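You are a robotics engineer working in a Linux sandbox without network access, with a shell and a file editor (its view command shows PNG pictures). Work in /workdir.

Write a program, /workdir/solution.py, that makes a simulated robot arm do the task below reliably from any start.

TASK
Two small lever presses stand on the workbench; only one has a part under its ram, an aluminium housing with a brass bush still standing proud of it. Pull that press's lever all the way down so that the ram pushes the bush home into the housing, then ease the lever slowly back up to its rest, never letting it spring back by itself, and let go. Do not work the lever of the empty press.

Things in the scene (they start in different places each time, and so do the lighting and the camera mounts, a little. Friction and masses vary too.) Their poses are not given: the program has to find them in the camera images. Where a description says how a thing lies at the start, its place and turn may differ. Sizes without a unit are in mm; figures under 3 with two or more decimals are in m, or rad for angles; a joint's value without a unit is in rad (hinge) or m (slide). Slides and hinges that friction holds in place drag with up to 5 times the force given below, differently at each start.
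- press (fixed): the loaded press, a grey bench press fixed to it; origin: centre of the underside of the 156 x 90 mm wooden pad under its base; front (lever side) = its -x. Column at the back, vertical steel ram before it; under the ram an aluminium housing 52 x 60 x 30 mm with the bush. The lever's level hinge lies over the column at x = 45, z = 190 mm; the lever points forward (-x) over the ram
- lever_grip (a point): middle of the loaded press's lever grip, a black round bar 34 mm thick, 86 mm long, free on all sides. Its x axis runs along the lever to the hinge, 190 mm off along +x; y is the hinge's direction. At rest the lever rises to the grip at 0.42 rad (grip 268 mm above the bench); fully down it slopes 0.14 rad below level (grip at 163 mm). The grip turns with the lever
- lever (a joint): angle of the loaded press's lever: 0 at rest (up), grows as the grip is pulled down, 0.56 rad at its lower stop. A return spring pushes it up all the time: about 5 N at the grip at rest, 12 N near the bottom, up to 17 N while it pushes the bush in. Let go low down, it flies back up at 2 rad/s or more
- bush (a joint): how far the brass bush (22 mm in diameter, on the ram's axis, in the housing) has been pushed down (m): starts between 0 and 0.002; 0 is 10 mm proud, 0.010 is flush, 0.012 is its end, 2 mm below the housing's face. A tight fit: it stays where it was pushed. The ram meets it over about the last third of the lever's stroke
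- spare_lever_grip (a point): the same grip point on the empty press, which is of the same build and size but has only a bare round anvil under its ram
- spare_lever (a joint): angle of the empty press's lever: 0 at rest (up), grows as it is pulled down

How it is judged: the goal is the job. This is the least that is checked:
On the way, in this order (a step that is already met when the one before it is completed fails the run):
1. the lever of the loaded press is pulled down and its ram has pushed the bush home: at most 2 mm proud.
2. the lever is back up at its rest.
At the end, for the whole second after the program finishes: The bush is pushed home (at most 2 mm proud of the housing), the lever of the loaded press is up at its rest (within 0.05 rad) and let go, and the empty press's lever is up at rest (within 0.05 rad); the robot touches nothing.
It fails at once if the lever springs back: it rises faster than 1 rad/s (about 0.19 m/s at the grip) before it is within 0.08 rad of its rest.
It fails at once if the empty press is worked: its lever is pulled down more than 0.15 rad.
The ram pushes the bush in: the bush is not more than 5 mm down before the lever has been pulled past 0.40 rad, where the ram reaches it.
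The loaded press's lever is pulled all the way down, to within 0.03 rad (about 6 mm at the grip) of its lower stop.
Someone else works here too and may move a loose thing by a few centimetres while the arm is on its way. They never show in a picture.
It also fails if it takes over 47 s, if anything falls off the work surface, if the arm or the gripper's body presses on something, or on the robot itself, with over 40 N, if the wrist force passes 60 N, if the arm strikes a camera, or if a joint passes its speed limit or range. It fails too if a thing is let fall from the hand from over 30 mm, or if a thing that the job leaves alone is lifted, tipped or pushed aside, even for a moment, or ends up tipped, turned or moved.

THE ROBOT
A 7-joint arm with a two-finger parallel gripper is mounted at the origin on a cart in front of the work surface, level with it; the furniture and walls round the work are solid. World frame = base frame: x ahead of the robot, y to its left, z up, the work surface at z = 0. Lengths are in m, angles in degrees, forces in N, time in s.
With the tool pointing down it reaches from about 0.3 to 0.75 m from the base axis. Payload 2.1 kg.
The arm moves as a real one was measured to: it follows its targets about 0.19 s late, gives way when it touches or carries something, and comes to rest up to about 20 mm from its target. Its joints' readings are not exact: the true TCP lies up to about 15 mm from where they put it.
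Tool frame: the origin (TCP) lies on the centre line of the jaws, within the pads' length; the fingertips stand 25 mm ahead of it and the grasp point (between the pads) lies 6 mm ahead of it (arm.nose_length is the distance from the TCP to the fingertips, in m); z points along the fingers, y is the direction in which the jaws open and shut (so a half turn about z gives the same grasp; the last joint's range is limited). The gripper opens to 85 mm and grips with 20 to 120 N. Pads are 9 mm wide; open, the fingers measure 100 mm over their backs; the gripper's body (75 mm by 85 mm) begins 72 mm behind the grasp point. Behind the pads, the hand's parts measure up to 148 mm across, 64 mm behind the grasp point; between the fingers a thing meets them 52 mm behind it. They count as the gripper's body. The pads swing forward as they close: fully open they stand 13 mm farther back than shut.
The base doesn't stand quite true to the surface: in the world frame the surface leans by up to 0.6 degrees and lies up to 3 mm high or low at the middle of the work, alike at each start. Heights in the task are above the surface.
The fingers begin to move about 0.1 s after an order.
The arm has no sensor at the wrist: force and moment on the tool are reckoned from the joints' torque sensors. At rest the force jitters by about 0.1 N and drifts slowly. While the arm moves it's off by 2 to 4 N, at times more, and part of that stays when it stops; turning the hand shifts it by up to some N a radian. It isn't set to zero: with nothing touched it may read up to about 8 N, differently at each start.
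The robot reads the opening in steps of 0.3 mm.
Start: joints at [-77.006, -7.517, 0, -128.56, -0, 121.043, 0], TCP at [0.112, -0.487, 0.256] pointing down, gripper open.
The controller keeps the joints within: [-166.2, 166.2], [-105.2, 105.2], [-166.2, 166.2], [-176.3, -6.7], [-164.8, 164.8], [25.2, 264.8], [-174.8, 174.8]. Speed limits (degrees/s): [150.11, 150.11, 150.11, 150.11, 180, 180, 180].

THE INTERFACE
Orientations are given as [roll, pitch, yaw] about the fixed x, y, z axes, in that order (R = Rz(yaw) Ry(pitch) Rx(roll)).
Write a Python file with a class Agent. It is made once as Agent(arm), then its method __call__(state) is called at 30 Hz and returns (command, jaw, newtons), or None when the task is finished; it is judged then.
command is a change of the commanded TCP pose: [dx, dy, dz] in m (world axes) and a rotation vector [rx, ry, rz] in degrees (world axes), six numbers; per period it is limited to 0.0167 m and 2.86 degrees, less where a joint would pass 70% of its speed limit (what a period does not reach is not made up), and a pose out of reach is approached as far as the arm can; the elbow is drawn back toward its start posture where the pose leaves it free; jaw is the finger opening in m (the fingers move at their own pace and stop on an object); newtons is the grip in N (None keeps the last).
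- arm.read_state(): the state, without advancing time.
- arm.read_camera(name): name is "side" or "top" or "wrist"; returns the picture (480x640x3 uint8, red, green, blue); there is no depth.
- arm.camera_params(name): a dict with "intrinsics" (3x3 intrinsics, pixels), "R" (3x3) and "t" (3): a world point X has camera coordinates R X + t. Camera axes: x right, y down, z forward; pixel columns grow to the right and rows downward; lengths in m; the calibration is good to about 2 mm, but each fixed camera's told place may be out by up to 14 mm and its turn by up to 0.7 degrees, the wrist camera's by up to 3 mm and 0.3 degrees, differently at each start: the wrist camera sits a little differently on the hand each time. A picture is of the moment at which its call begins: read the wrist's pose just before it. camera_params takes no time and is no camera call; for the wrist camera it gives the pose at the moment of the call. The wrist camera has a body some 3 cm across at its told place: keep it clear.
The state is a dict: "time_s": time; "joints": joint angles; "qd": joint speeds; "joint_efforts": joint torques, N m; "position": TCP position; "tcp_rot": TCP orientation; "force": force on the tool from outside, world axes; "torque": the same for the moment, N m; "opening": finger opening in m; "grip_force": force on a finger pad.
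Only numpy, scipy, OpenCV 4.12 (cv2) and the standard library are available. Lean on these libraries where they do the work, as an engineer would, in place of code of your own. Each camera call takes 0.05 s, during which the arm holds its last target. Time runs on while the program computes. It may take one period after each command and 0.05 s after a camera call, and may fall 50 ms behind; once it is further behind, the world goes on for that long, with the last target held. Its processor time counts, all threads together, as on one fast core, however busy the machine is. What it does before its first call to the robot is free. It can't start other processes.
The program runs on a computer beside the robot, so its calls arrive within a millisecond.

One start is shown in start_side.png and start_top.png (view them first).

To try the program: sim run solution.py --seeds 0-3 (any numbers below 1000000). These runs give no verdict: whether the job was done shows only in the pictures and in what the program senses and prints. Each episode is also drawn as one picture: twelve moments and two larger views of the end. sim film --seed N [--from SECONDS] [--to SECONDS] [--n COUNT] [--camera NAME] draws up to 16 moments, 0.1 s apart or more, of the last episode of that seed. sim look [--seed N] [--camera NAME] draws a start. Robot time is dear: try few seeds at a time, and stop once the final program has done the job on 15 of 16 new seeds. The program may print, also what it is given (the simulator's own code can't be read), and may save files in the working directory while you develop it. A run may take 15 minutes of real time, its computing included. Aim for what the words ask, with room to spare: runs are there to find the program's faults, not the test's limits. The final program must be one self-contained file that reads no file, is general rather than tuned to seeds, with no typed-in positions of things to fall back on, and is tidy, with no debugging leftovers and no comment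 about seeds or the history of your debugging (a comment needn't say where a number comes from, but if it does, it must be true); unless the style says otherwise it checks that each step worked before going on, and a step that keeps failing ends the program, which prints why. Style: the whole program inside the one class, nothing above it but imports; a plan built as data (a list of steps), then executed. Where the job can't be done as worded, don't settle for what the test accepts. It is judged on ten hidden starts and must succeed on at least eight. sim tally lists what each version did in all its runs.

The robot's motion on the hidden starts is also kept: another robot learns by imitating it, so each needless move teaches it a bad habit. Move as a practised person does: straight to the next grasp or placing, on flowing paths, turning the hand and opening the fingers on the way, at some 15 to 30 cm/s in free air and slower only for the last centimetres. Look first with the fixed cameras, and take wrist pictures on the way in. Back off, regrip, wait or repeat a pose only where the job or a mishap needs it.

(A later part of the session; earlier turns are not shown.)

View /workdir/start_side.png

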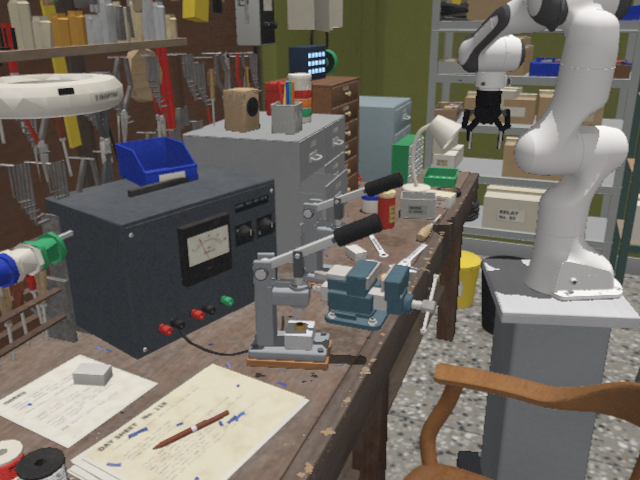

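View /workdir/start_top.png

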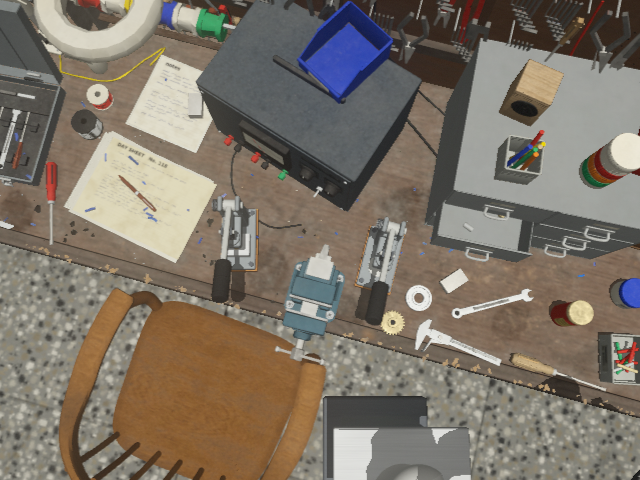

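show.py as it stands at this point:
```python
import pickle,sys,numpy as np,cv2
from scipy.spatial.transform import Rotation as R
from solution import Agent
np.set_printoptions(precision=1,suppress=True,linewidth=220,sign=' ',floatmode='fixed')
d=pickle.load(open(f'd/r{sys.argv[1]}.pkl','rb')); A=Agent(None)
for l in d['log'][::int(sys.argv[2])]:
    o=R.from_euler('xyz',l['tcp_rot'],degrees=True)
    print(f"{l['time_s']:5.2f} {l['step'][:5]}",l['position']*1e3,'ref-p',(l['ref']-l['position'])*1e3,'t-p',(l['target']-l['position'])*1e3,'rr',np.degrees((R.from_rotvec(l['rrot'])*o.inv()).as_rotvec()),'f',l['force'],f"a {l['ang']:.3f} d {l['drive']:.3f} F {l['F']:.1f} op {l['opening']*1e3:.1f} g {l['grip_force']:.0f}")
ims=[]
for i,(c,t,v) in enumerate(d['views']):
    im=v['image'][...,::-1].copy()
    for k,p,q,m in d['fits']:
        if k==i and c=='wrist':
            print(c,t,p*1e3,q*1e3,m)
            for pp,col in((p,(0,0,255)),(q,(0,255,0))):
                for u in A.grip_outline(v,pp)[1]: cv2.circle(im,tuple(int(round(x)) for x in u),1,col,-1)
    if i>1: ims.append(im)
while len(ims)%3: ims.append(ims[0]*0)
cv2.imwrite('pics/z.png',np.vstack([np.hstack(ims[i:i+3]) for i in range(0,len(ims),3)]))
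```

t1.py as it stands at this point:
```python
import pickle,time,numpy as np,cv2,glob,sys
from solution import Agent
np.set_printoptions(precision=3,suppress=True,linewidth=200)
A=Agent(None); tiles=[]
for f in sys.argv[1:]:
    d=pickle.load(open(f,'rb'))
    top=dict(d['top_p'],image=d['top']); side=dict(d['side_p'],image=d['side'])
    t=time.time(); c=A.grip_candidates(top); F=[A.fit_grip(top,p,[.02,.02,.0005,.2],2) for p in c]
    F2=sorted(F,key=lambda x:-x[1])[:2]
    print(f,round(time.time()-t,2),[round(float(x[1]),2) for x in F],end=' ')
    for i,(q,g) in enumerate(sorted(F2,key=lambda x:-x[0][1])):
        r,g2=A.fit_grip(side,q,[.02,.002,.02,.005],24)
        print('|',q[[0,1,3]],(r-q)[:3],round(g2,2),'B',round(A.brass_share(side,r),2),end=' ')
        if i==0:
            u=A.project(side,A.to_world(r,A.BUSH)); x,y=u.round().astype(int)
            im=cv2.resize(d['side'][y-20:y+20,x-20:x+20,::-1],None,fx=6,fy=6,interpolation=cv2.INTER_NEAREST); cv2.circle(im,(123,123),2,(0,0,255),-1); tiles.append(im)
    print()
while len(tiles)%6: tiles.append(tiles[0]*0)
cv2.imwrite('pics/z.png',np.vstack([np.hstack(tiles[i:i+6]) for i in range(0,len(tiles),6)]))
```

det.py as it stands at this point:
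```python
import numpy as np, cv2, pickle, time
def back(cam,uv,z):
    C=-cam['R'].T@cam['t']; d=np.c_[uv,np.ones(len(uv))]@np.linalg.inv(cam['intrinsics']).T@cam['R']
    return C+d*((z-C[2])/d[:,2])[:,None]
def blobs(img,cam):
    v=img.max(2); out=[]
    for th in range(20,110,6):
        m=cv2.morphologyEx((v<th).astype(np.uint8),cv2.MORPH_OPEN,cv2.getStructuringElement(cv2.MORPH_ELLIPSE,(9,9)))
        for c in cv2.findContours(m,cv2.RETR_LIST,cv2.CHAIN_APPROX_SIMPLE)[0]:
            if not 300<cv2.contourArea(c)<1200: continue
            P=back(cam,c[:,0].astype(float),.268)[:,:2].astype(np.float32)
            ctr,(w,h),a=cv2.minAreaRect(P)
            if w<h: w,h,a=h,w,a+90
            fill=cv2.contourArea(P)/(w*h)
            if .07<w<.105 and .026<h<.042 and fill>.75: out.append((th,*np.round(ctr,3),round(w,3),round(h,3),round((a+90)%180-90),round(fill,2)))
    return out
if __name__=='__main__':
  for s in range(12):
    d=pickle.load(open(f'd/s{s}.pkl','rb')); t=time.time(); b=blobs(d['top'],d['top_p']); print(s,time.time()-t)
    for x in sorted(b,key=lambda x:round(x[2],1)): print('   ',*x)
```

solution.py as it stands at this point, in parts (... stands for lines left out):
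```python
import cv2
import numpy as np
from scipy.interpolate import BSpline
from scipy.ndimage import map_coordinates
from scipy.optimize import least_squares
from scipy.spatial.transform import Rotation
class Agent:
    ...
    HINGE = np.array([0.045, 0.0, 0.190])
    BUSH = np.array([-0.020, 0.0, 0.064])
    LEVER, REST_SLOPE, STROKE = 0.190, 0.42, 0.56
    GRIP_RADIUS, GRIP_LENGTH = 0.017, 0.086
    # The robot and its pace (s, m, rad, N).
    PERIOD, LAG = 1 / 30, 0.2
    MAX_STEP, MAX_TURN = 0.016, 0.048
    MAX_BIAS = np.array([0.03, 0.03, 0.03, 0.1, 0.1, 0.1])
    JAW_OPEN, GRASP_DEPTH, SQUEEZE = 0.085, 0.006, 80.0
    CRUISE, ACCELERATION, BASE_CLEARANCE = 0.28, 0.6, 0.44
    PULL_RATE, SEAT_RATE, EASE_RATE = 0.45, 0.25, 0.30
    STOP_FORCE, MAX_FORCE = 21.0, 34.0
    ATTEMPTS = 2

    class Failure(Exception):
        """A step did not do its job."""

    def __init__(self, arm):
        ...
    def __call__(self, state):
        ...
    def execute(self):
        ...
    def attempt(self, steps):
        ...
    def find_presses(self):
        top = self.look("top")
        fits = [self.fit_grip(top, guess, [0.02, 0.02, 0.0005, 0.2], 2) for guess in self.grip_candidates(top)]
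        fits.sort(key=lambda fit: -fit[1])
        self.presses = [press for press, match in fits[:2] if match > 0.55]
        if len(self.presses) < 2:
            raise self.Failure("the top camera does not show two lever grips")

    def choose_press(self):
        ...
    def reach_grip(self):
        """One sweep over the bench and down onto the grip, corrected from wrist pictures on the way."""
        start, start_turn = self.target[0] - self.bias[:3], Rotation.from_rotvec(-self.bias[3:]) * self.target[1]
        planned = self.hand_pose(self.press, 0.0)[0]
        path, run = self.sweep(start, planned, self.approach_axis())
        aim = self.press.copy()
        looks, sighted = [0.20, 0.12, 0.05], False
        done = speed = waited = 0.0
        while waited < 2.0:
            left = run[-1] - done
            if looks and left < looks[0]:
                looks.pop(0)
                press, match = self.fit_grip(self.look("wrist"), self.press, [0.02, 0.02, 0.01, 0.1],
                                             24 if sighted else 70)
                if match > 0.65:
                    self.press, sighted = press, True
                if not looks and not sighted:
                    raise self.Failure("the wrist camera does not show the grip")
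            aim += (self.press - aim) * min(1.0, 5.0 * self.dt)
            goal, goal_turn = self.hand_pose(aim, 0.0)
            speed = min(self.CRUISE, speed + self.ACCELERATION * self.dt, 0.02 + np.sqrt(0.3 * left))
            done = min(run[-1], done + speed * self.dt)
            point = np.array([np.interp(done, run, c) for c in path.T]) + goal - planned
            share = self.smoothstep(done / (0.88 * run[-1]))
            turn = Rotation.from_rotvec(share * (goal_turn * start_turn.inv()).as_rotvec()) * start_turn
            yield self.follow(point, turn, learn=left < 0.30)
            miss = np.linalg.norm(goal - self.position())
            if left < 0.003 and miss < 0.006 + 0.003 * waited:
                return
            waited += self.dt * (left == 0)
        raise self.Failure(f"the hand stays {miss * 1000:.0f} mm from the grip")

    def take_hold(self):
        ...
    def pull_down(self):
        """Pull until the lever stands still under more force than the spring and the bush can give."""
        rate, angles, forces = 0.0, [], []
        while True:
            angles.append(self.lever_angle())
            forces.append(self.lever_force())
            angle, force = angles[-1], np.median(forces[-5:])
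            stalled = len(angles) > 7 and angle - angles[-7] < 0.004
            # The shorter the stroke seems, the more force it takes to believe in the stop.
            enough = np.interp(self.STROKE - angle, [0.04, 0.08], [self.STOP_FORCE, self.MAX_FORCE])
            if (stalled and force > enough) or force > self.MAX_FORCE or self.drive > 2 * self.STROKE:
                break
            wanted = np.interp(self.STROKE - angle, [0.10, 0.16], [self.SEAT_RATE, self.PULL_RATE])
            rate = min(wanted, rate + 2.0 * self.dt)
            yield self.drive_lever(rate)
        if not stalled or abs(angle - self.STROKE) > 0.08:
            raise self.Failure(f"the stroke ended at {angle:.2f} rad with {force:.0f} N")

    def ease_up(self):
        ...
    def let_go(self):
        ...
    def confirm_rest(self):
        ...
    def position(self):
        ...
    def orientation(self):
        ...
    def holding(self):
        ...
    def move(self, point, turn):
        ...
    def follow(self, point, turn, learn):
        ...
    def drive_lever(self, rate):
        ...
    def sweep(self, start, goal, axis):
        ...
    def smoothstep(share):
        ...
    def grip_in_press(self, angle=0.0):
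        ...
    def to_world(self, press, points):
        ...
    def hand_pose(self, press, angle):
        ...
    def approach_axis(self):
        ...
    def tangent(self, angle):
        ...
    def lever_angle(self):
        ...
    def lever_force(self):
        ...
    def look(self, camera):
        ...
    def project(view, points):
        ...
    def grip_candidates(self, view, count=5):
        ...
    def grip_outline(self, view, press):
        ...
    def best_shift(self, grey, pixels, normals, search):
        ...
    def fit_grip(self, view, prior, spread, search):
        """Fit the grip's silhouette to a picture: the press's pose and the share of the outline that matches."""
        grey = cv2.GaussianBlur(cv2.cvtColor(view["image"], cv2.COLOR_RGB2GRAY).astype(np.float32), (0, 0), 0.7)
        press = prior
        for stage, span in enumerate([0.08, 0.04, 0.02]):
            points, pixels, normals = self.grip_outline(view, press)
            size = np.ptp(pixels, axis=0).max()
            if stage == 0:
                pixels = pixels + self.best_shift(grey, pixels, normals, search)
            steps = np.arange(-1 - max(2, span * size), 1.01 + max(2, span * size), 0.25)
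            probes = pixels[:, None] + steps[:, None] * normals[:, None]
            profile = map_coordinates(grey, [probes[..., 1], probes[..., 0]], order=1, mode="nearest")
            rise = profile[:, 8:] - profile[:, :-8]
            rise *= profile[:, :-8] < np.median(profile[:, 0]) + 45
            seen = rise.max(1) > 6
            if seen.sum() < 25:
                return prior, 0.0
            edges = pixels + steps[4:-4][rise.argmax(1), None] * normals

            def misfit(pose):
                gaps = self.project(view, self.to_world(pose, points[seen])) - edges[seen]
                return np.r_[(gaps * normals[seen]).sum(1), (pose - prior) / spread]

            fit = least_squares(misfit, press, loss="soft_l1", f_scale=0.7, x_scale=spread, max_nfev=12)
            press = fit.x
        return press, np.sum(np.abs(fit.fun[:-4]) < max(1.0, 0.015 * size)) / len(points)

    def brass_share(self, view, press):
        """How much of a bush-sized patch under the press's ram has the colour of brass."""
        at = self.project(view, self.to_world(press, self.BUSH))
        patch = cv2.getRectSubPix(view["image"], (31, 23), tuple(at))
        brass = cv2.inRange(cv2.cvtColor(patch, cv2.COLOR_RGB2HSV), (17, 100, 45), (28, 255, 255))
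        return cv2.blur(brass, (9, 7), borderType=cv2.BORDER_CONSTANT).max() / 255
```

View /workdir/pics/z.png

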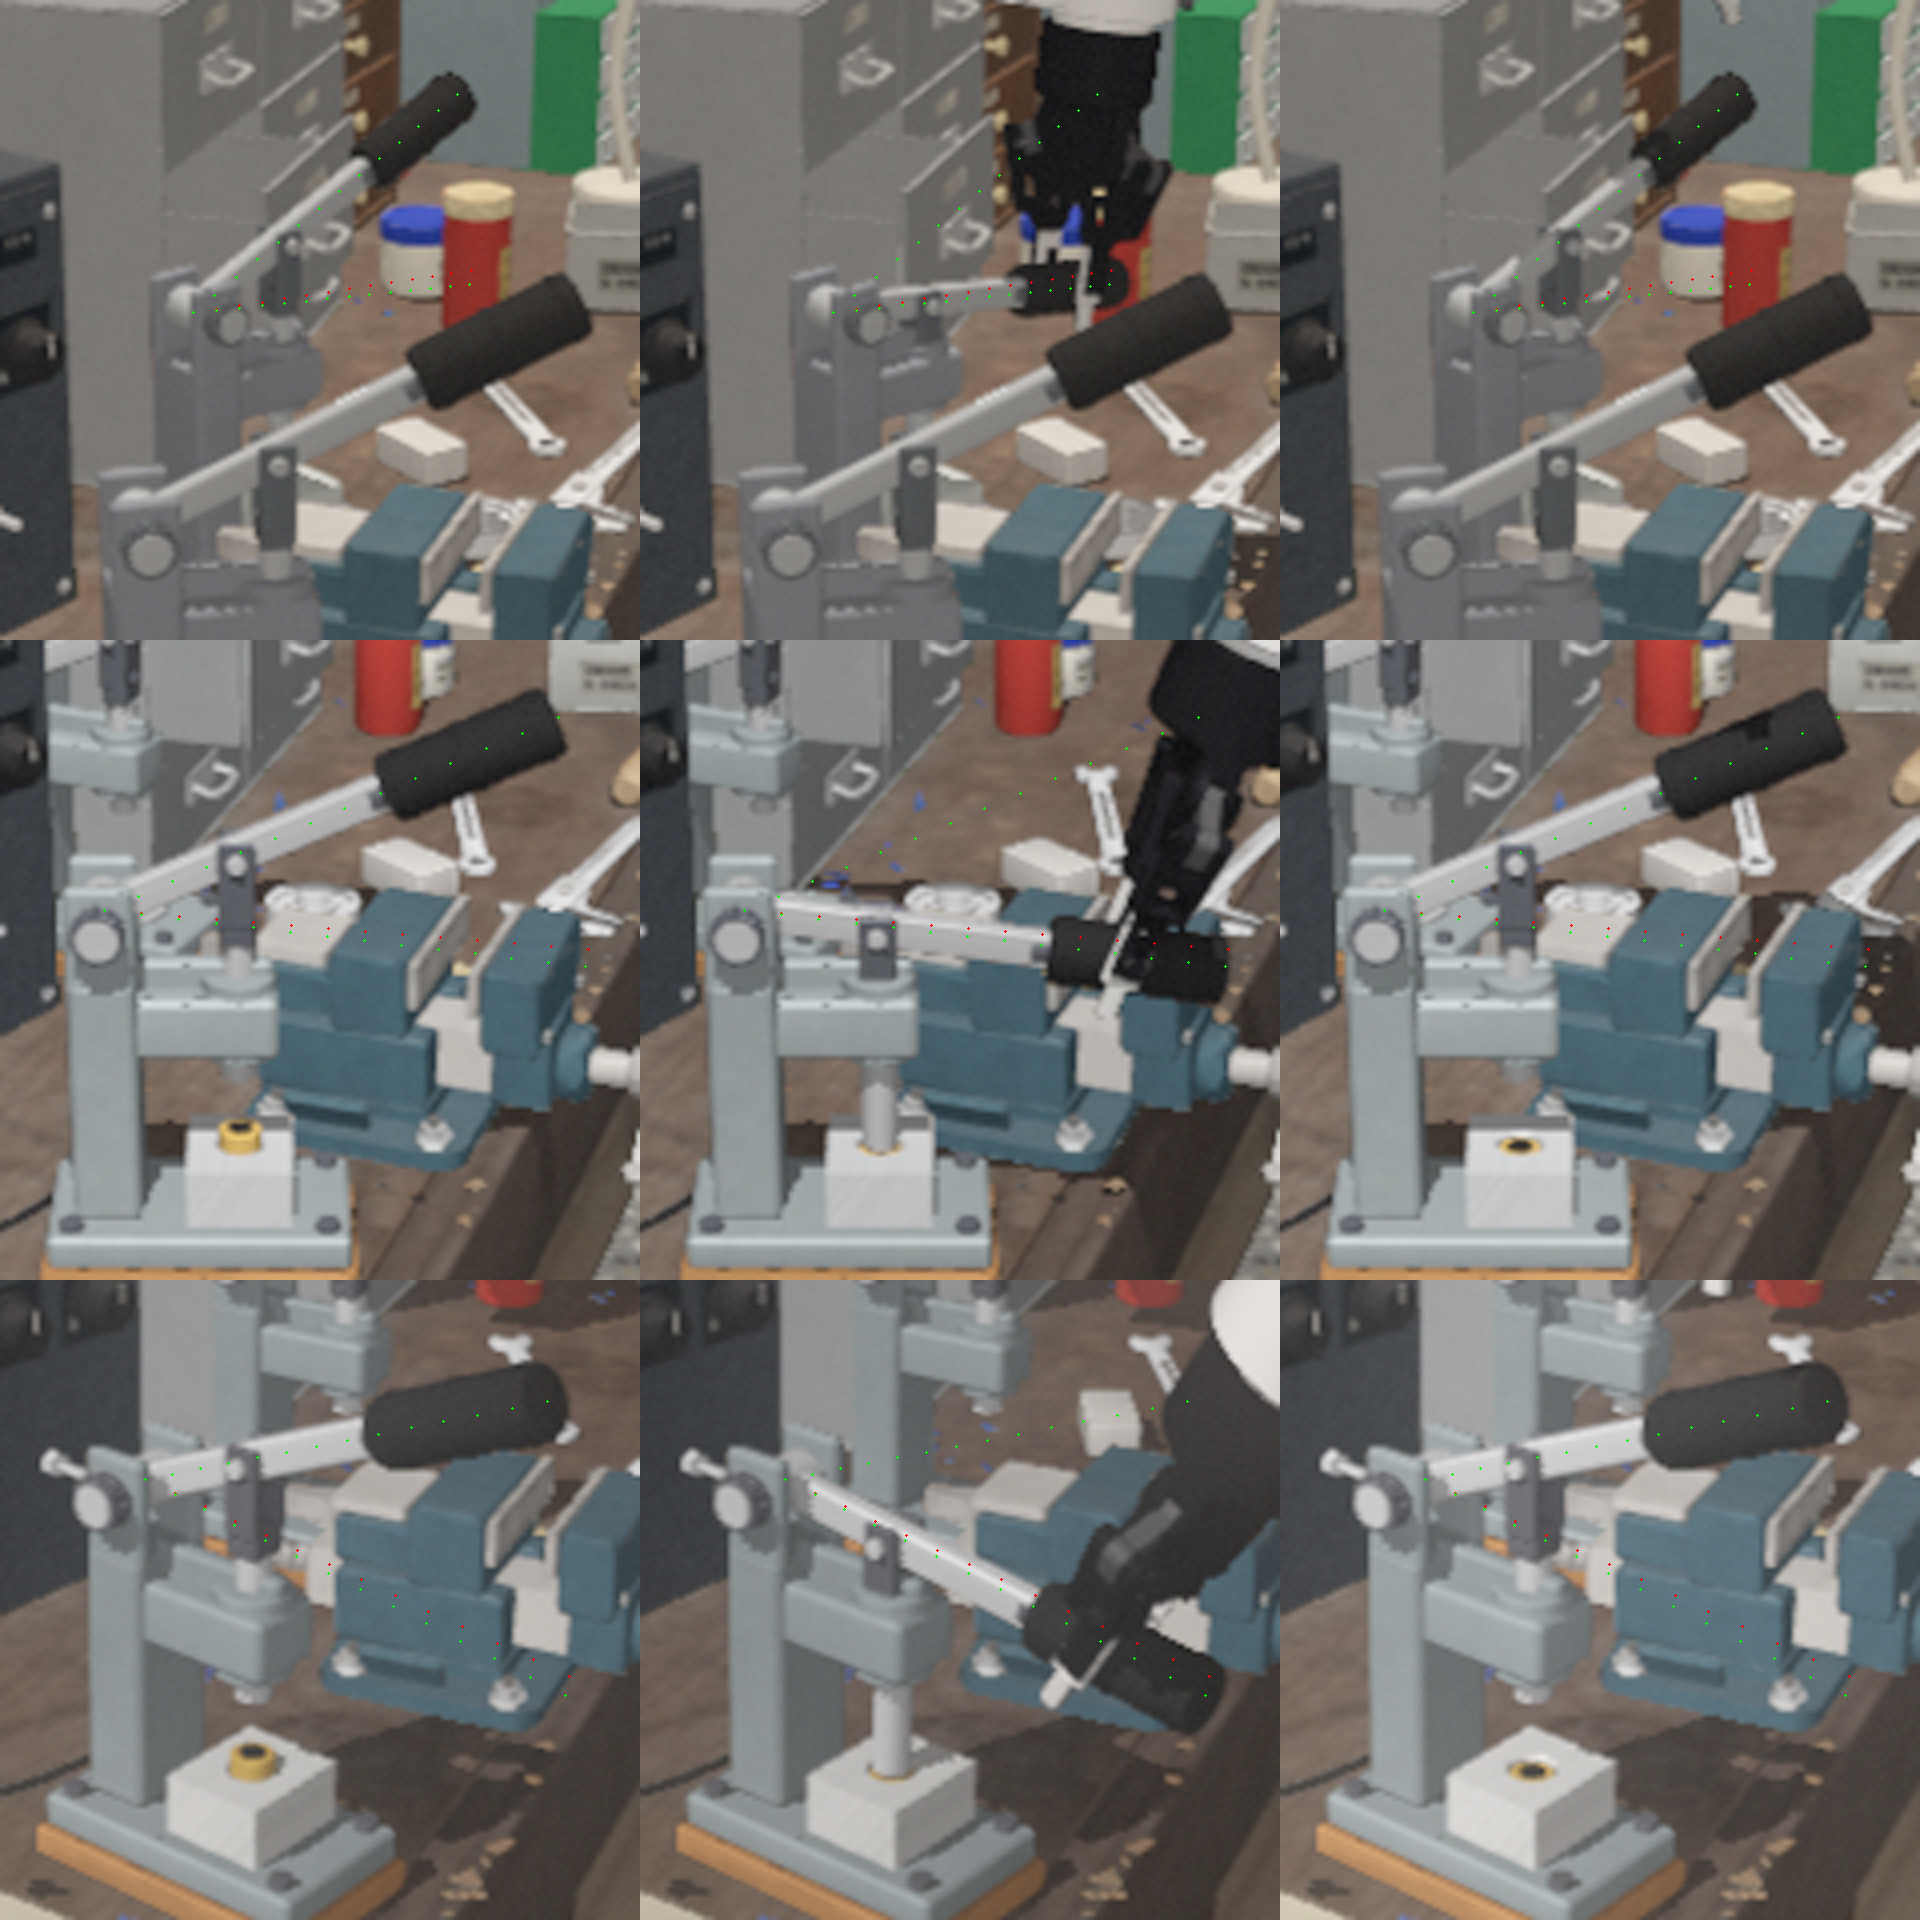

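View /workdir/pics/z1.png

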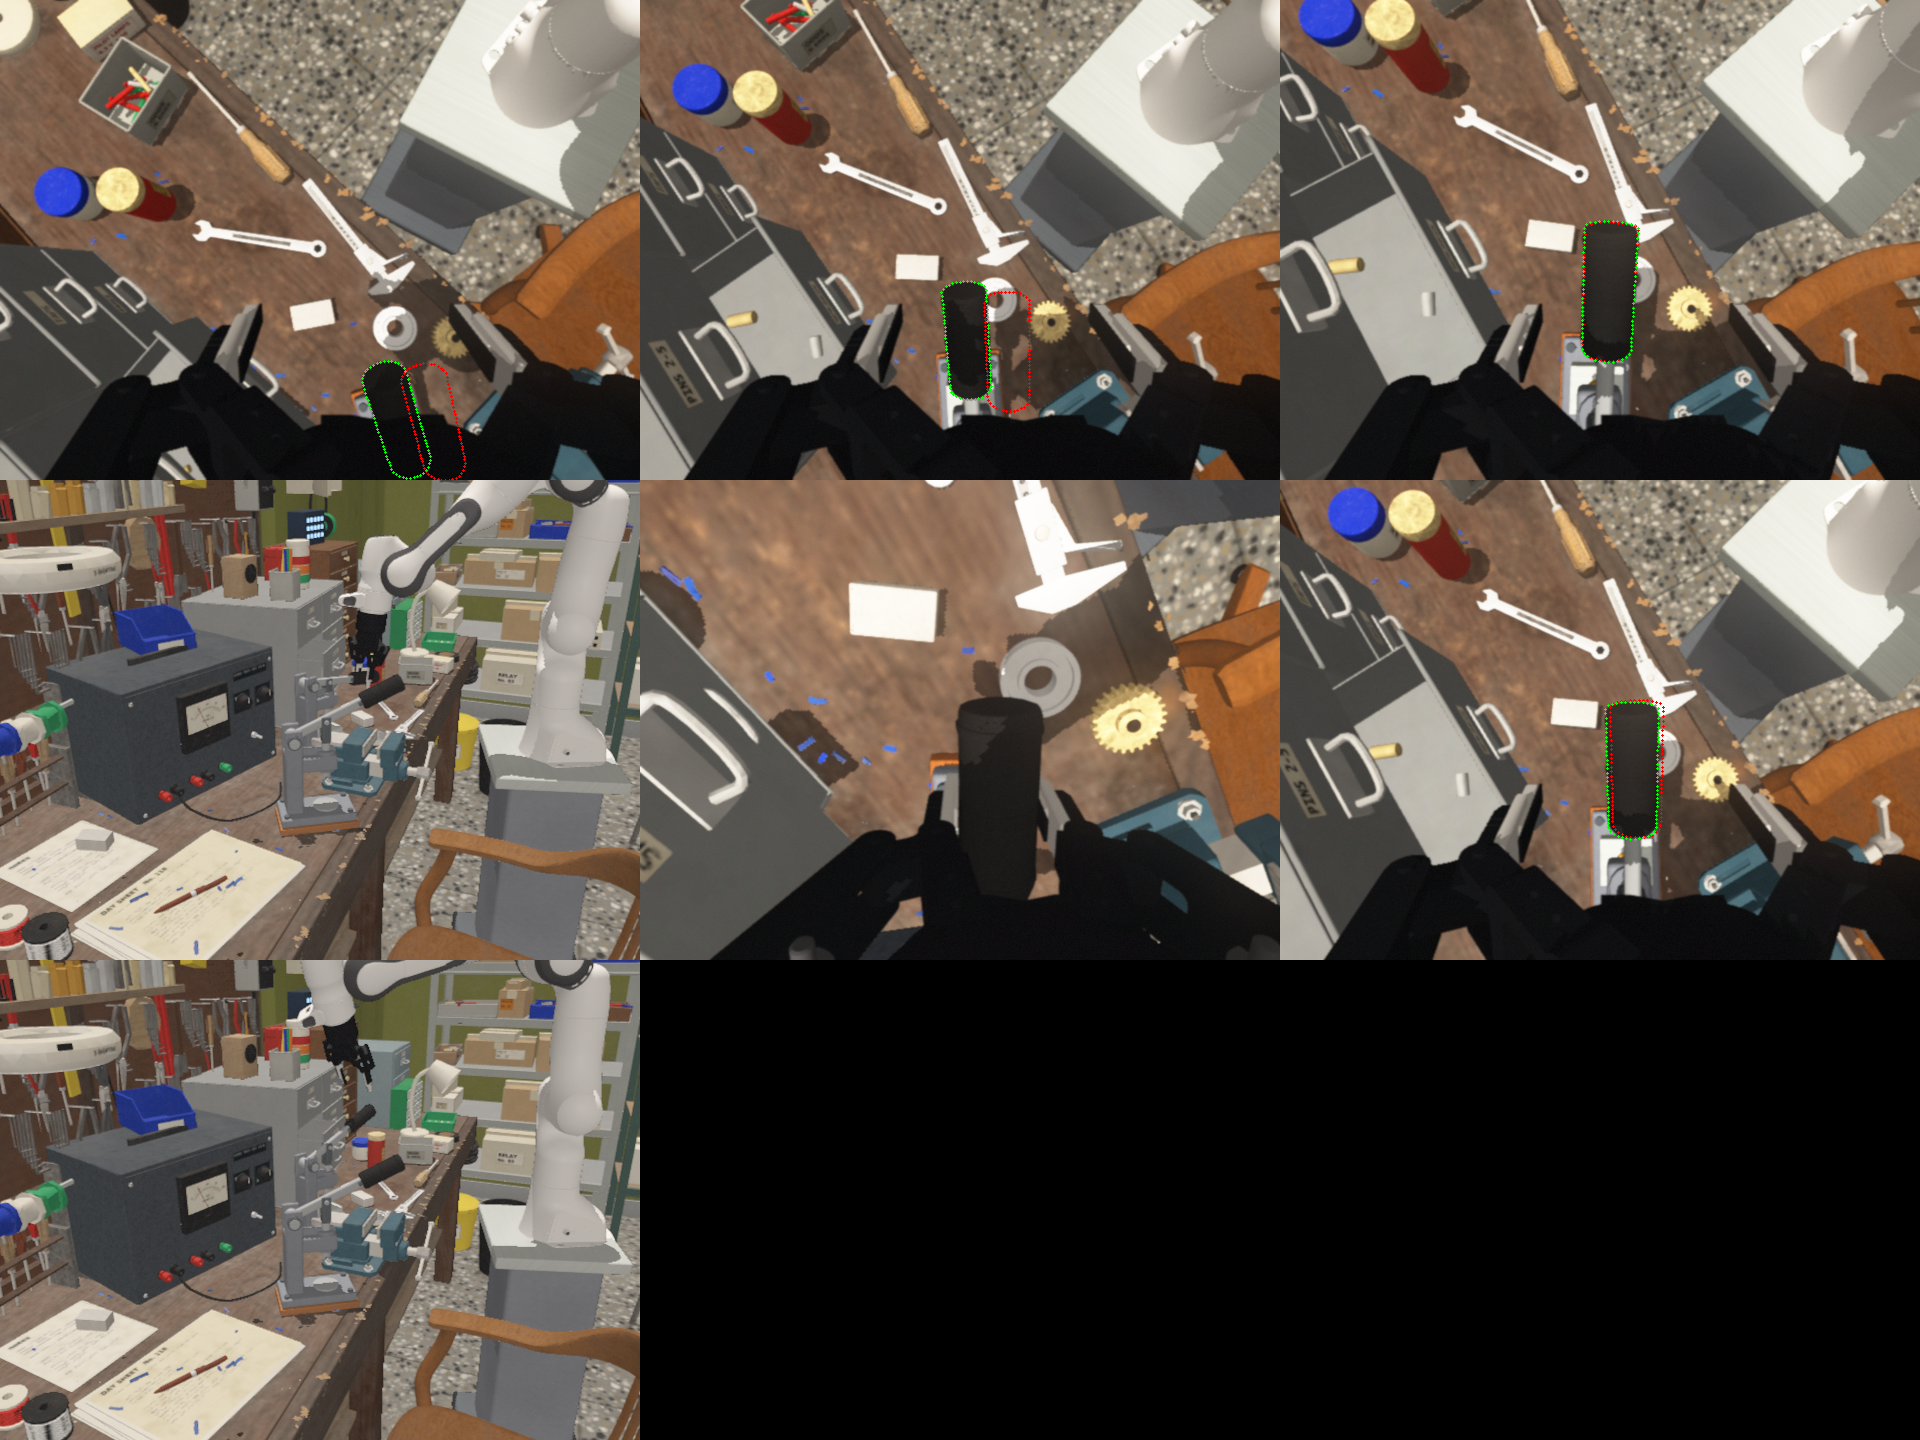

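```bash
cd /workdir; cat > ed.py <<'E'
s=open('solution.py').read()
def rep(a,b):
    global s
    assert s.count(a)==1,a
    s=s.replace(a,b)
rep('21.0, 34.0','26.0, 37.0')
rep('learn=left < 0.30','learn=left < 0.15')
rep('[0.04, 0.08], [self.STOP_FORCE','[0.05, 0.09], [self.STOP_FORCE')
rep('''            rate = min(wanted, rate + 2.0 * self.dt)
''','''            wanted *= np.interp(force - self.STOP_FORCE, [-3.0, 3.0], [1.0, 0.3])
            rate = min(wanted, rate + 2.0 * self.dt)
''')
rep('if not stalled or abs(angle - self.STROKE) > 0.08:','if force < self.STOP_FORCE or abs(angle - self.STROKE) > 0.09:')
rep('(31, 23)','(19, 15)')
open('solution.py','w').write(s)
E
python3 ed.py; cat > t2.py <<'E'
import pickle,numpy as np,cv2,glob
from solution import Agent
A=Agent(None); rng=np.random.default_rng(0); np.set_printoptions(precision=1,suppress=True,linewidth=200)
for s in range(12):
    d=pickle.load(open(f'd/s{s}.pkl','rb')); top=dict(d['top_p'],image=d['top']); side=dict(d['side_p'],image=d['side'])
    A.look=lambda c: top; A.find_presses(); near=max(A.presses,key=lambda p:p[1])
    r,m=A.fit_grip(side,near,[.02,.002,.02,.005],30); hsv=cv2.cvtColor(d['side'],cv2.COLOR_RGB2HSV)
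    def col(p):
        x,y=A.project(side,A.to_world(r,np.array(p))).round().astype(int); return np.median(hsv[y:y+2,x-2:x+3].reshape(-1,3),0)
    B=[]
    for i in range(20):
        p=r+np.r_[rng.uniform(-.04,.04),rng.uniform(-.025,.025),rng.uniform(-.03,.03),rng.uniform(-.06,.06)]
        q,m=A.fit_grip(side,p,[.02,.002,.02,.005],30); B.append((A.brass_share(side,q),m))
    B=np.array(B); print(s,'bush',col([-.02,.01,.063]),'pad',col([0,.045,.007]),'brass',B[:,0].min().round(2),B[:,0].max().round(2),'match',B[:,1].min())
for f in sorted(glob.glob('d/r*.pkl')):
    d=pickle.load(open(f,'rb'))
    for k,p,r,m in d['fits']:
        c,t,v=d['views'][k]
        if c!='wrist': continue
        ok=bad=0
        for i in range(20):
            q,m2=A.fit_grip(v,r+np.r_[rng.uniform(-.035,.035,2),rng.uniform(-.012,.012),rng.uniform(-.08,.08)],[.02,.02,.01,.1],70)
            good=np.linalg.norm(q[:3]-r[:3])<.006; ok+=m2>.65 and good; bad+=m2>.65 and not good
        print(f,t,round(m,2),ok,bad)
E
python3 t2.py
```

```text
0 bush [ 20.  112.5 162. ] pad [ 13.5 132.5 141.5] brass 0.81 0.91 match 0.8
1 bush [ 11.   40.5 121. ] pad [ 13.  143.5 133. ] brass 0.0 0.0 match 0.775
2 bush [ 19.5  98.  212. ] pad [ 15. 133. 173.] brass 0.84 0.92 match 0.9375
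3 bush [ 12.   63.  115.5] pad [ 14. 139.  98.] brass 0.0 0.0 match 0.9
4 bush [ 19. 121. 134.] pad [ 13. 121. 119.] brass 0.76 0.82 match 0.75
5 bush [ 12.  53. 138.] pad [ 13.  148.   97.5] brass 0.0 0.0 match 0.7875
6 bush [ 19.  103.  147.5] pad [ 14.  134.  140.5] brass 0.78 0.82 match 0.8375
7 bush [ 12.   58.5 136.5] pad [ 14. 142.  89.] brass 0.0 0.0 match 0.675
8 bush [ 19.   84.5 152.5] pad [ 13. 127. 132.] brass 0.78 0.86 match 0.725
9 bush [ 12.   53.5 138. ] pad [ 13. 123. 106.] brass 0.0 0.0 match 0.7125
10 bush [ 19. 124. 164.] pad [ 13. 110. 140.] brass 0.56 0.71 match 0.8
11 bush [ 21. 126. 194.] pad [ 15.  121.  181.5] brass 0.78 0.86 match 0.825
d/r0.pkl 3.8417 0.61 20 0
d/r0.pkl 4.1917 0.98 20 0
d/r0.pkl 4.4417 0.98 20 0
d/r0.pkl 4.6917 0.95 20 0
d/r1.pkl 2.4583 0.49 0 0
d/r1.pkl 2.775 0.98 19 0
d/r1.pkl 3.1583 0.95 20 0
d/r1.pkl 10.875 0.99 20 0
d/r11.pkl 4.0083 0.81 20 0
d/r11.pkl 4.325 0.8 12 8
d/r11.pkl 4.7083 0.94 20 0
d/r11.pkl 12.1583 0.98 19 1
d/r2.pkl 3.5667 0.71 20 0
d/r2.pkl 3.9167 0.98 20 0
d/r2.pkl 4.3 0.96 20 0
d/r2.pkl 11.9167 0.98 20 0
```

```bash
cd /workdir; python3 show.py 11 1000; python3 - <<'E'
import pickle,numpy as np
from solution import Agent
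A=Agent(None); rng=np.random.default_rng(0); np.set_printoptions(precision=1,suppress=True,linewidth=200)
d=pickle.load(open('d/r11.pkl','rb'))
for k,p,r,m in d['fits'][-3:]:
    c,t,v=d['views'][k]
    for i in range(20):
        q,m2=A.fit_grip(v,r+np.r_[rng.uniform(-.035,.035,2),rng.uniform(-.012,.012),rng.uniform(-.08,.08)],[.02,.02,.01,.1],70)
        if np.linalg.norm(q[:3]-r[:3])>.004: print(t,(q-r)*1e3,m2)
E
```

View /workdir/pics/z.png

```text
 0.00 reach [ 111.9 -484.9  251.6] ref-p [ 0.4  0.4  0.4] t-p [ 0.4  0.4  0.4] rr [ 0.0  0.0  0.0] f [-2.6  2.0 -2.5] a 0.000 d 0.000 F 0.0 op 85.3 g 0
wrist 4.0083 [ 439.1  499.9  267.5 -539.5] [ 476.6  500.1  262.1 -499.5] 0.8125
wrist 4.325 [ 476.6  500.1  262.1 -499.5] [ 489.2  502.6  237.0 -489.4] 0.8
wrist 4.7083 [ 489.2  502.6  237.0 -489.4] [ 475.3  493.1  265.1 -495.3] 0.9375
wrist 12.1583 [ 474.4  490.2  266.0 -495.3] [ 474.9  492.7  271.5 -490.8] 0.975
4.325 [ 2.7  2.  -9.4  2.3] 0.775
4.325 [ 2.4  1.6 -8.1  4.2] 0.7875
4.325 [ 2.2  1.7 -8.   0.8] 0.7875
4.325 [ 2.3  1.7 -8.3  0.5] 0.775
4.325 [ 2.5  1.9 -8.9  2.3] 0.775
4.325 [ 2.1  1.4 -6.8  3.1] 0.775
4.325 [ 2.7  2.  -9.7  3.4] 0.775
4.325 [ 2.3  1.7 -8.   1.7] 0.7875
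12.1583 [-12.7   5.   17.1  -2.3] 0.75
12.1583 [-13.1   4.8  19.2  -4. ] 0.7
12.1583 [-13.    4.9  18.7  -1. ] 0.7875
```

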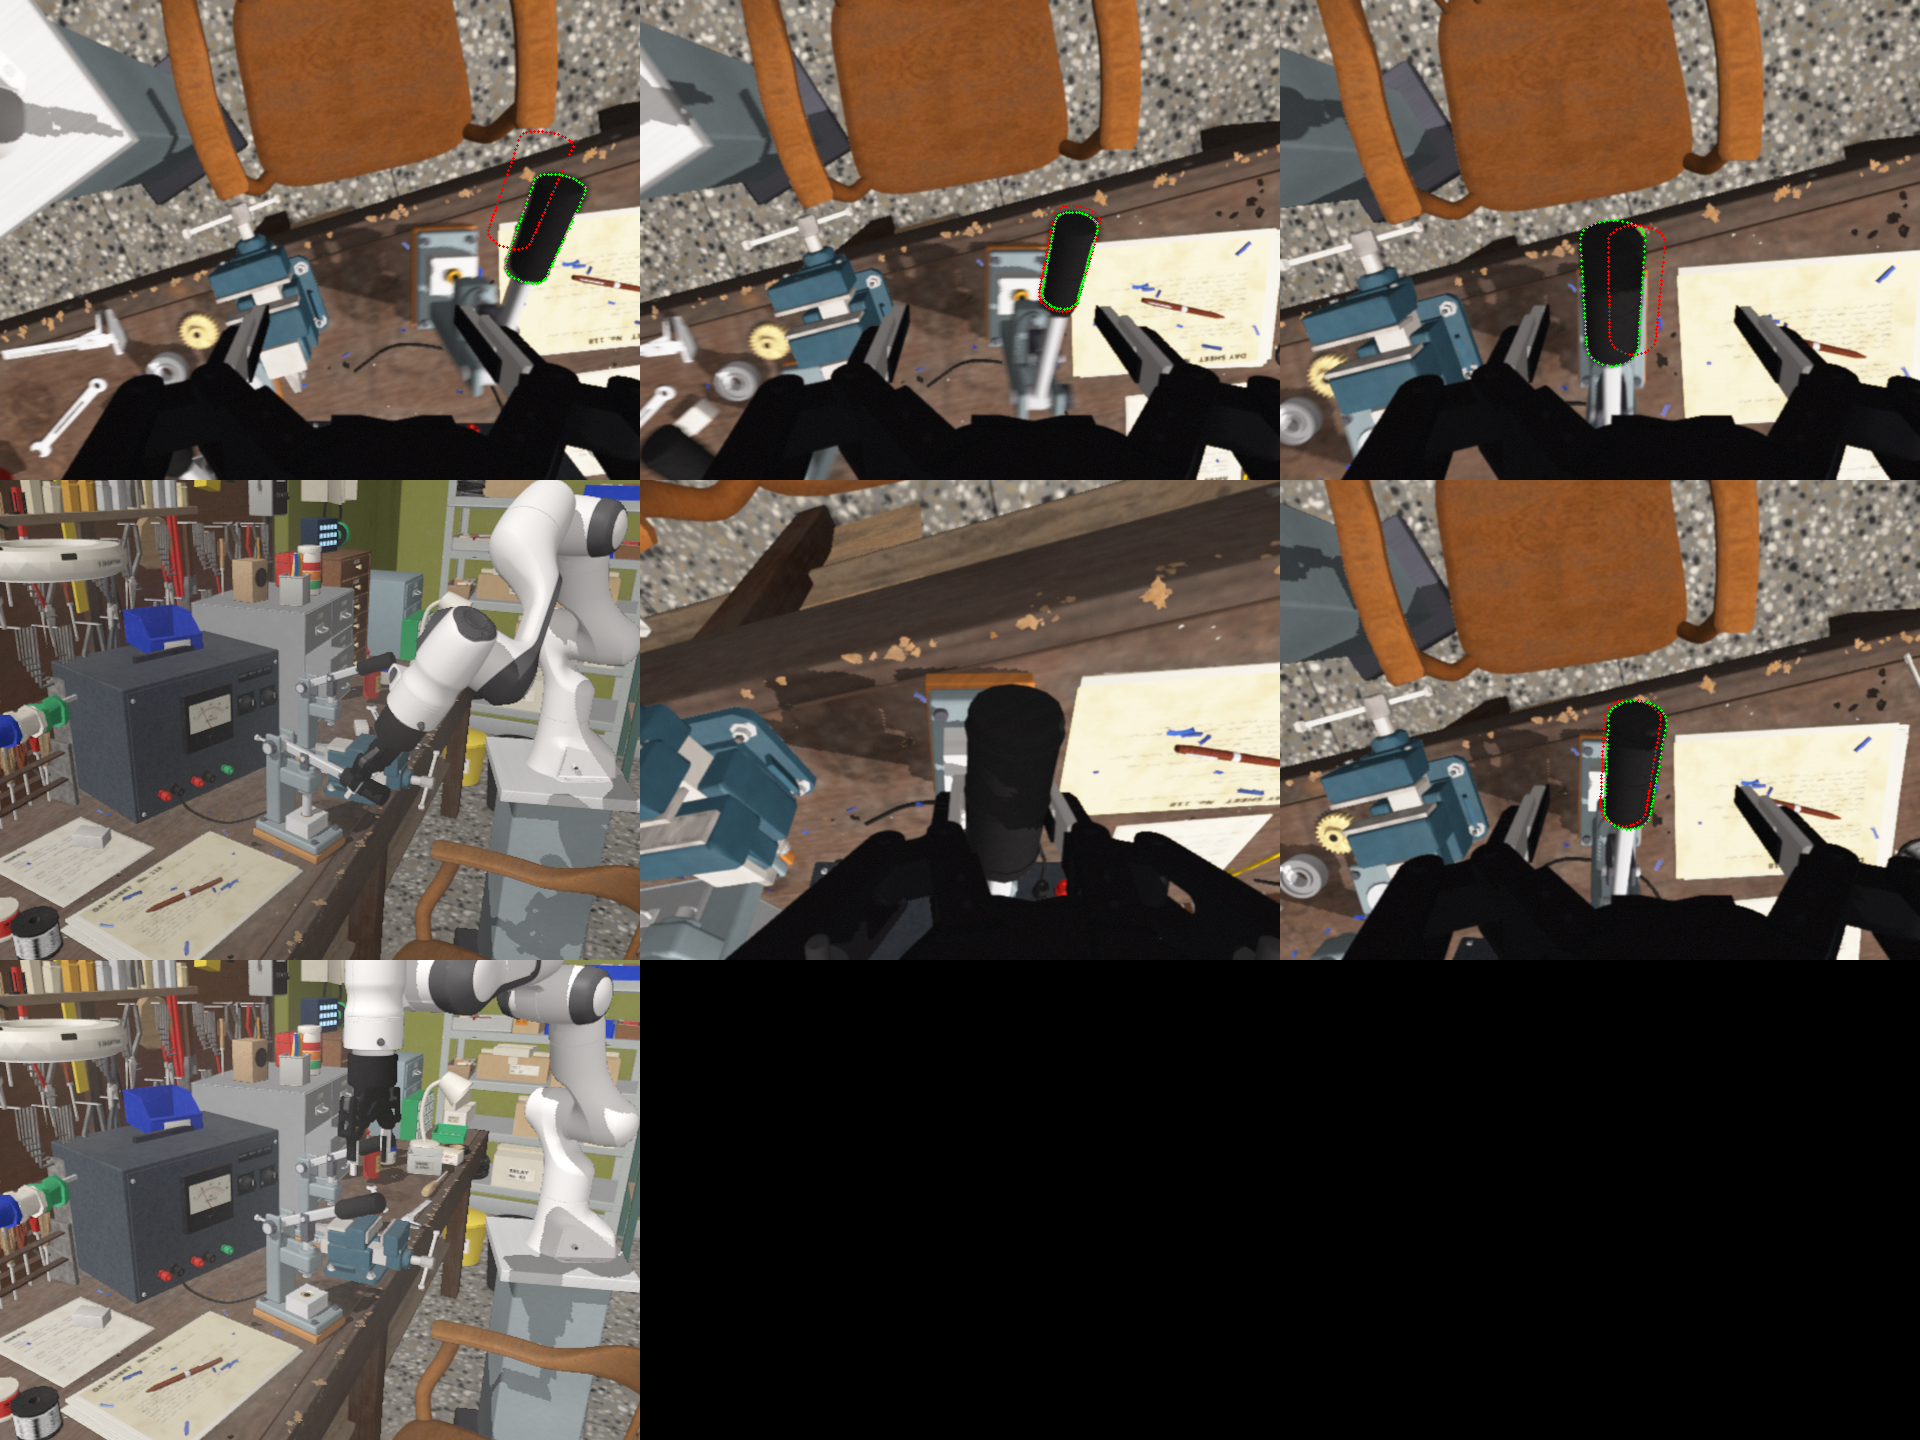

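```bash
cd /workdir; cat > ed.py <<'E'
s=open('solution.py').read()
def rep(a,b):
    global s
    assert s.count(a)==1,a
    s=s.replace(a,b)
rep('''            rise *= profile[:, :-8] < np.median(profile[:, 0]) + 45
''','')
rep('''        looks, sighted = [0.20, 0.12, 0.05], False
''','''        # Each look: how far before the grip, and how freely it may change the height (fast motion blurs).
        looks, sighted = [(0.20, 0.0001), (0.12, 0.0001), (0.05, 0.003)], False
''')
rep('''            if looks and left < looks[0]:
                looks.pop(0)
                press, match = self.fit_grip(self.look("wrist"), self.press, [0.02, 0.02, 0.01, 0.1],
                                             24 if sighted else 70)
                if match > 0.65:
''','''            if looks and left < looks[0][0]:
                spread = [0.02, 0.02, looks.pop(0)[1], 0.1]
                press, match = self.fit_grip(self.look("wrist"), self.press, spread, 35 if sighted else 70)
                if match > 0.6 and abs(press[2] - self.grip_in_press()[2]) < 0.018:
''')
rep("enumerate([0.08, 0.04, 0.02])","enumerate([0.08, 0.06, 0.04, 0.025])")
rep("max(1.0, 0.015 * size)","max(1.0, 0.02 * size)")
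open('solution.py','w').write(s)
E
python3 ed.py; cat > t3.py <<'E'
import pickle,numpy as np,glob,time
from solution import Agent
A=Agent(None); rng=np.random.default_rng(0); np.set_printoptions(precision=1,suppress=True,linewidth=200)
for f in sorted(glob.glob('d/r*.pkl')):
    d=pickle.load(open(f,'rb')); W=[x for x in d['fits'] if d['views'][x[0]][0]=='wrist']; r=W[-1][2].copy(); r[2]=.2675
    for k,p,_,m in W:
        c,t,v=d['views'][k]; print(f,t,end=' ')
        for sz in (.0001,.003):
            t0=time.time()
            Q=[A.fit_grip(v,r+np.r_[rng.uniform(-.035,.035,2),0,rng.uniform(-.08,.08)],[.02,.02,sz,.1],70) for i in range(12)]
            E=np.array([q-r for q,m in Q])*1e3; M=[m for q,m in Q]
            print('|',np.median(E,0),np.ptp(E,axis=0),round(min(M),2),round((time.time()-t0)/12,3),end=' ')
        print()
E
python3 t3.py; python3 t1.py d/s?.pkl d/s1?.pkl
```

```text
d/r0.pkl 3.8417 | [-10.6  -6.4  -0.   49.7] [11.   5.4  0.  63.5] 0.62 0.037 | [-10.6  -5.7  -1.1  49.6] [0.1 0.5 0.8 5.7] 0.76 0.037 
d/r0.pkl 4.1917 | [-5.8 -3.  -0.   1.3] [0.4 0.2 0.  0.9] 0.96 0.034 | [-5.8 -2.4 -1.3  1.7] [0.  0.  0.1 0.6] 0.96 0.033 
d/r0.pkl 4.4417 | [-2.6 -1.2 -0.  -0.6] [0.1 0.  0.  1.4] 0.99 0.034 | [-2.6 -1.1 -0.4 -0.4] [0.  0.  0.1 0.8] 0.99 0.033 
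d/r0.pkl 4.6917 | [ 0.2  0.1  0.  -0.8] [0.  0.  0.  1.3] 0.99 0.034 | [ 0.1  0.   0.9 -0.2] [0.  0.  0.  0.8] 0.99 0.036 
d/r1.pkl 2.4583 | [-3.   3.1  0.  14.3] [0.1 0.1 0.  3.6] 0.49 0.031 | [-3.2  2.9  1.3 13.7] [0.1 0.2 0.7 6.4] 0.49 0.032 
d/r1.pkl 2.775 | [-0.6  0.3 -0.  -0.8] [0.  0.  0.  0.7] 1.0 0.033 | [-0.4  0.3 -1.3 -0.8] [0.  0.  0.1 0.7] 1.0 0.034 
d/r1.pkl 3.1583 | [-0.2  0.1  0.   0.1] [0.  0.  0.  1.1] 0.96 0.035 | [-0.1  0.1  2.6 -0.8] [1.5 1.2 6.8 1.1] 0.9 0.037 
d/r1.pkl 10.875 | [-0.2 -0.1  0.  -0.7] [0.  0.  0.  0.7] 0.96 0.035 | [ 0.   0.1  4.1 -0.8] [0.  0.  0.1 0.6] 0.99 0.034 
d/r11.pkl 4.0083 | [-1.   4.6 -0.  -7.6] [0.1 0.1 0.  5.2] 0.81 0.032 | [ -0.1   5.4  -1.8 -11.4] [0.4 0.3 0.6 6.1] 0.81 0.035 
d/r11.pkl 4.325 | [ 3.3  4.1 -0.   5.9] [15.6 12.2  0.  22.6] 0.39 0.039 | [ 10.9   7.6 -19.8   2.7] [16.1 13.5  5.3 27.5] 0.61 0.034 
d/r11.pkl 4.7083 | [-0.3  0.7 -0.  -4.8] [0. 0. 0. 1.] 0.91 0.033 | [ 0.3  0.4 -1.9 -3. ] [0.1 0.  0.1 0.9] 0.95 0.033 
d/r11.pkl 12.1583 | [ 1.3 -0.3  0.1 -0.9] [0.  0.  0.  1.2] 0.99 0.034 | [-0.  -0.   4.1 -0.3] [0.  0.  0.1 0.8] 1.0 0.032 
d/r2.pkl 3.5667 | [-3.6  0.2 -0.  30.8] [0.1 0.  0.  1.1] 0.79 0.039 | [-3.5  1.8 -3.3 32.4] [0.1 0.4 0.8 2.7] 0.81 0.036 
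d/r2.pkl 3.9167 | [-0.8  0.3 -0.  15.5] [0.  0.  0.  0.7] 1.0 0.034 | [-0.5  1.2 -3.8 13.8] [0.  0.  0.2 0.7] 1.0 0.035 
d/r2.pkl 4.3 | [-0.3  0.4 -0.  -1.7] [0.  0.  0.  0.7] 1.0 0.034 | [-0.2  0.5 -1.3 -1.5] [0.  0.  0.1 0.7] 1.0 0.034 
d/r2.pkl 11.9167 | [0.1 0.1 0.  0.8] [0.  0.  0.  1.2] 0.99 0.035 | [0.  0.  0.2 0.5] [0.  0.  0.2 0.7] 0.99 0.034 
d/s0.pkl 0.25 [0.85, 0.93, 0.21, 0.33, 0.31] | [ 0.473  0.41  -0.348] [-0.009 -0.003 -0.012] 0.88 B 0.87 | [0.488 0.044 0.248] [-0.004 -0.    -0.015] 0.82 B 0.0 
d/s1.pkl 0.24 [0.85, 0.42, 0.82, 0.26, 0.35] | [0.41  0.357 0.303] [ 0.008 -0.004  0.008] 0.84 B 0.0 | [ 0.469 -0.02   0.808] [ 0.006 -0.     0.007] 0.74 B 0.0 
d/s2.pkl 0.26 [0.97, 0.99, 0.57, 0.29, 0.19] | [0.437 0.361 0.086] [ 0.002 -0.    -0.01 ] 0.96 B 0.86 | [ 0.553  0.059 -0.341] [ 0.004 -0.001 -0.014] 0.88 B 0.0 
d/s3.pkl 0.25 [0.91, 0.46, 0.95, 0.36, 0.38] | [0.429 0.359 0.148] [-0.001  0.     0.01 ] 0.95 B 0.0 | [ 0.438 -0.008  0.436] [-0.002 -0.001  0.013] 0.9 B 0.53 
d/s4.pkl 0.26 [0.79, 0.82, 0.15, 0.46, 0.31] | [ 0.473  0.392 -0.374] [ 0.012 -0.002 -0.006] 0.86 B 0.78 | [0.437 0.032 0.03 ] [ 0.019 -0.001 -0.008] 0.88 B 0.0 
d/s5.pkl 0.24 [0.85, 0.9, 0.44, 0.29, 0.33] | [ 0.493  0.376 -0.233] [ 0.001 -0.002 -0.001] 0.81 B 0.0 | [ 0.448  0.079 -0.52 ] [ 0.003 -0.002 -0.002] 0.86 B 0.53 
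d/s6.pkl 0.27 [0.95, 0.95, 0.4, 0.72, 0.29] | [ 0.516  0.355 -0.339] [-0.001 -0.001  0.001] 0.88 B 0.76 | [ 0.478  0.042 -0.168] [-0.005 -0.001  0.002] 0.84 B 0.0 
d/s7.pkl 0.26 [0.93, 0.84, 0.39, 0.38, 0.12] | [0.546 0.371 0.129] [ 0.005 -0.001  0.   ] 0.84 B 0.0 | [ 0.458  0.105 -0.258] [ 0.005 -0.001  0.   ] 0.85 B 0.56 
d/s8.pkl 0.26 [0.84, 0.93, 0.44, 0.09, 0.17] | [0.462 0.395 0.436] [-0.008 -0.001  0.017] 0.76 B 0.81 | [ 0.536  0.069 -0.401] [-0.01  -0.     0.016] 0.79 B 0.0 
d/s9.pkl 0.26 [0.88, 0.94, 0.33, 0.28, 0.35] | [0.552 0.286 0.452] [-0.006 -0.001 -0.02 ] 0.82 B 0.0 | [0.492 0.045 0.268] [-0.002 -0.    -0.023] 0.81 B 0.47 
d/s10.pkl 0.29 [0.85, 0.4, 0.89, 0.06, 0.05] | [ 0.569  0.348 -0.369] [ 0.005 -0.001 -0.008] 0.94 B 0.62 | [ 0.52  -0.035  0.299] [ 0.007 -0.    -0.01 ] 0.94 B 0.0 
d/s11.pkl 0.28 [0.86, 0.88, 0.09, 0.34, 0.09] | [ 0.439  0.5   -0.54 ] [ 0.036 -0.007  0.008] 0.89 B 0.81 | [ 0.435  0.123 -0.362] [ 0.037 -0.001  0.008] 0.78 B 0.0
```

```bash
cd /workdir; cat > ed.py <<'E'
s=open('solution.py').read()
def rep(a,b):
    global s
    assert s.count(a)==1,a
    s=s.replace(a,b)
rep('''        fits.sort(key=lambda fit: -fit[1])
        self.presses = [press for press, match in fits[:2] if match > 0.55]
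''','''        fits.sort(key=lambda fit: -fit[1])
        self.presses = [press for press, match in fits if match > 0.55 and self.lever_contrast(top, press) > 1.6][:2]
''')
rep('''    def brass_share(''','''    def lever_contrast(self, view, press):
        """How many times brighter the steel lever is than the grip; a grip's shadow has no such lever."""
        along = np.r_[np.linspace(0.45, 0.7, 8), np.linspace(0.85, 1.15, 8)]
        points = self.HINGE + np.outer(along, self.grip_in_press() - self.HINGE)
        pixels = self.project(view, self.to_world(press, points))
        grey = map_coordinates(view["image"].min(2), pixels.T[::-1], order=1, output=float, mode="nearest")
        return (np.median(grey[:8]) + 15) / (np.median(grey[8:]) + 15)

    def brass_share(''')
open('solution.py','w').write(s)
E
python3 ed.py; python3 - <<'E'
import pickle
from solution import Agent
A=Agent(None)
for s in range(12):
    d=pickle.load(open(f'd/s{s}.pkl','rb')); top=dict(d['top_p'],image=d['top'])
    F=[A.fit_grip(top,p,[.02,.02,.0005,.2],2) for p in A.grip_candidates(top)]
    print(s,[(round(float(m),2),round(float(A.lever_contrast(top,p)),2)) for p,m in F])
E
```

```text
0 [(0.85, 3.19), (0.93, 3.19), (0.21, 1.48), (0.33, 1.81), (0.31, 1.59)]
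1 [(0.85, 3.23), (0.42, 2.34), (0.82, 3.14), (0.26, 2.0), (0.35, 2.65)]
2 [(0.97, 3.47), (0.99, 3.55), (0.57, 1.53), (0.29, 1.11), (0.19, 2.16)]
3 [(0.91, 2.99), (0.46, 2.51), (0.95, 3.0), (0.36, 1.0), (0.38, 2.29)]
4 [(0.79, 3.46), (0.82, 3.5), (0.15, 1.0), (0.46, 3.02), (0.31, 2.51)]
5 [(0.85, 3.58), (0.9, 3.6), (0.44, 3.14), (0.29, 2.33), (0.33, 3.0)]
6 [(0.95, 2.84), (0.95, 2.69), (0.4, 1.07), (0.72, 1.0), (0.29, 1.76)]
7 [(0.93, 3.41), (0.84, 3.45), (0.39, 0.89), (0.38, 0.98), (0.12, 3.33)]
8 [(0.84, 3.52), (0.93, 3.55), (0.44, 3.38), (0.09, 3.07), (0.17, 1.9)]
9 [(0.88, 3.32), (0.94, 3.29), (0.33, 2.13), (0.28, 3.09), (0.35, 1.75)]
10 [(0.85, 2.98), (0.4, 2.4), (0.89, 2.67), (0.06, 1.47), (0.05, 0.98)]
11 [(0.86, 3.62), (0.88, 3.61), (0.09, 2.19), (0.34, 2.06), (0.09, 1.25)]
```

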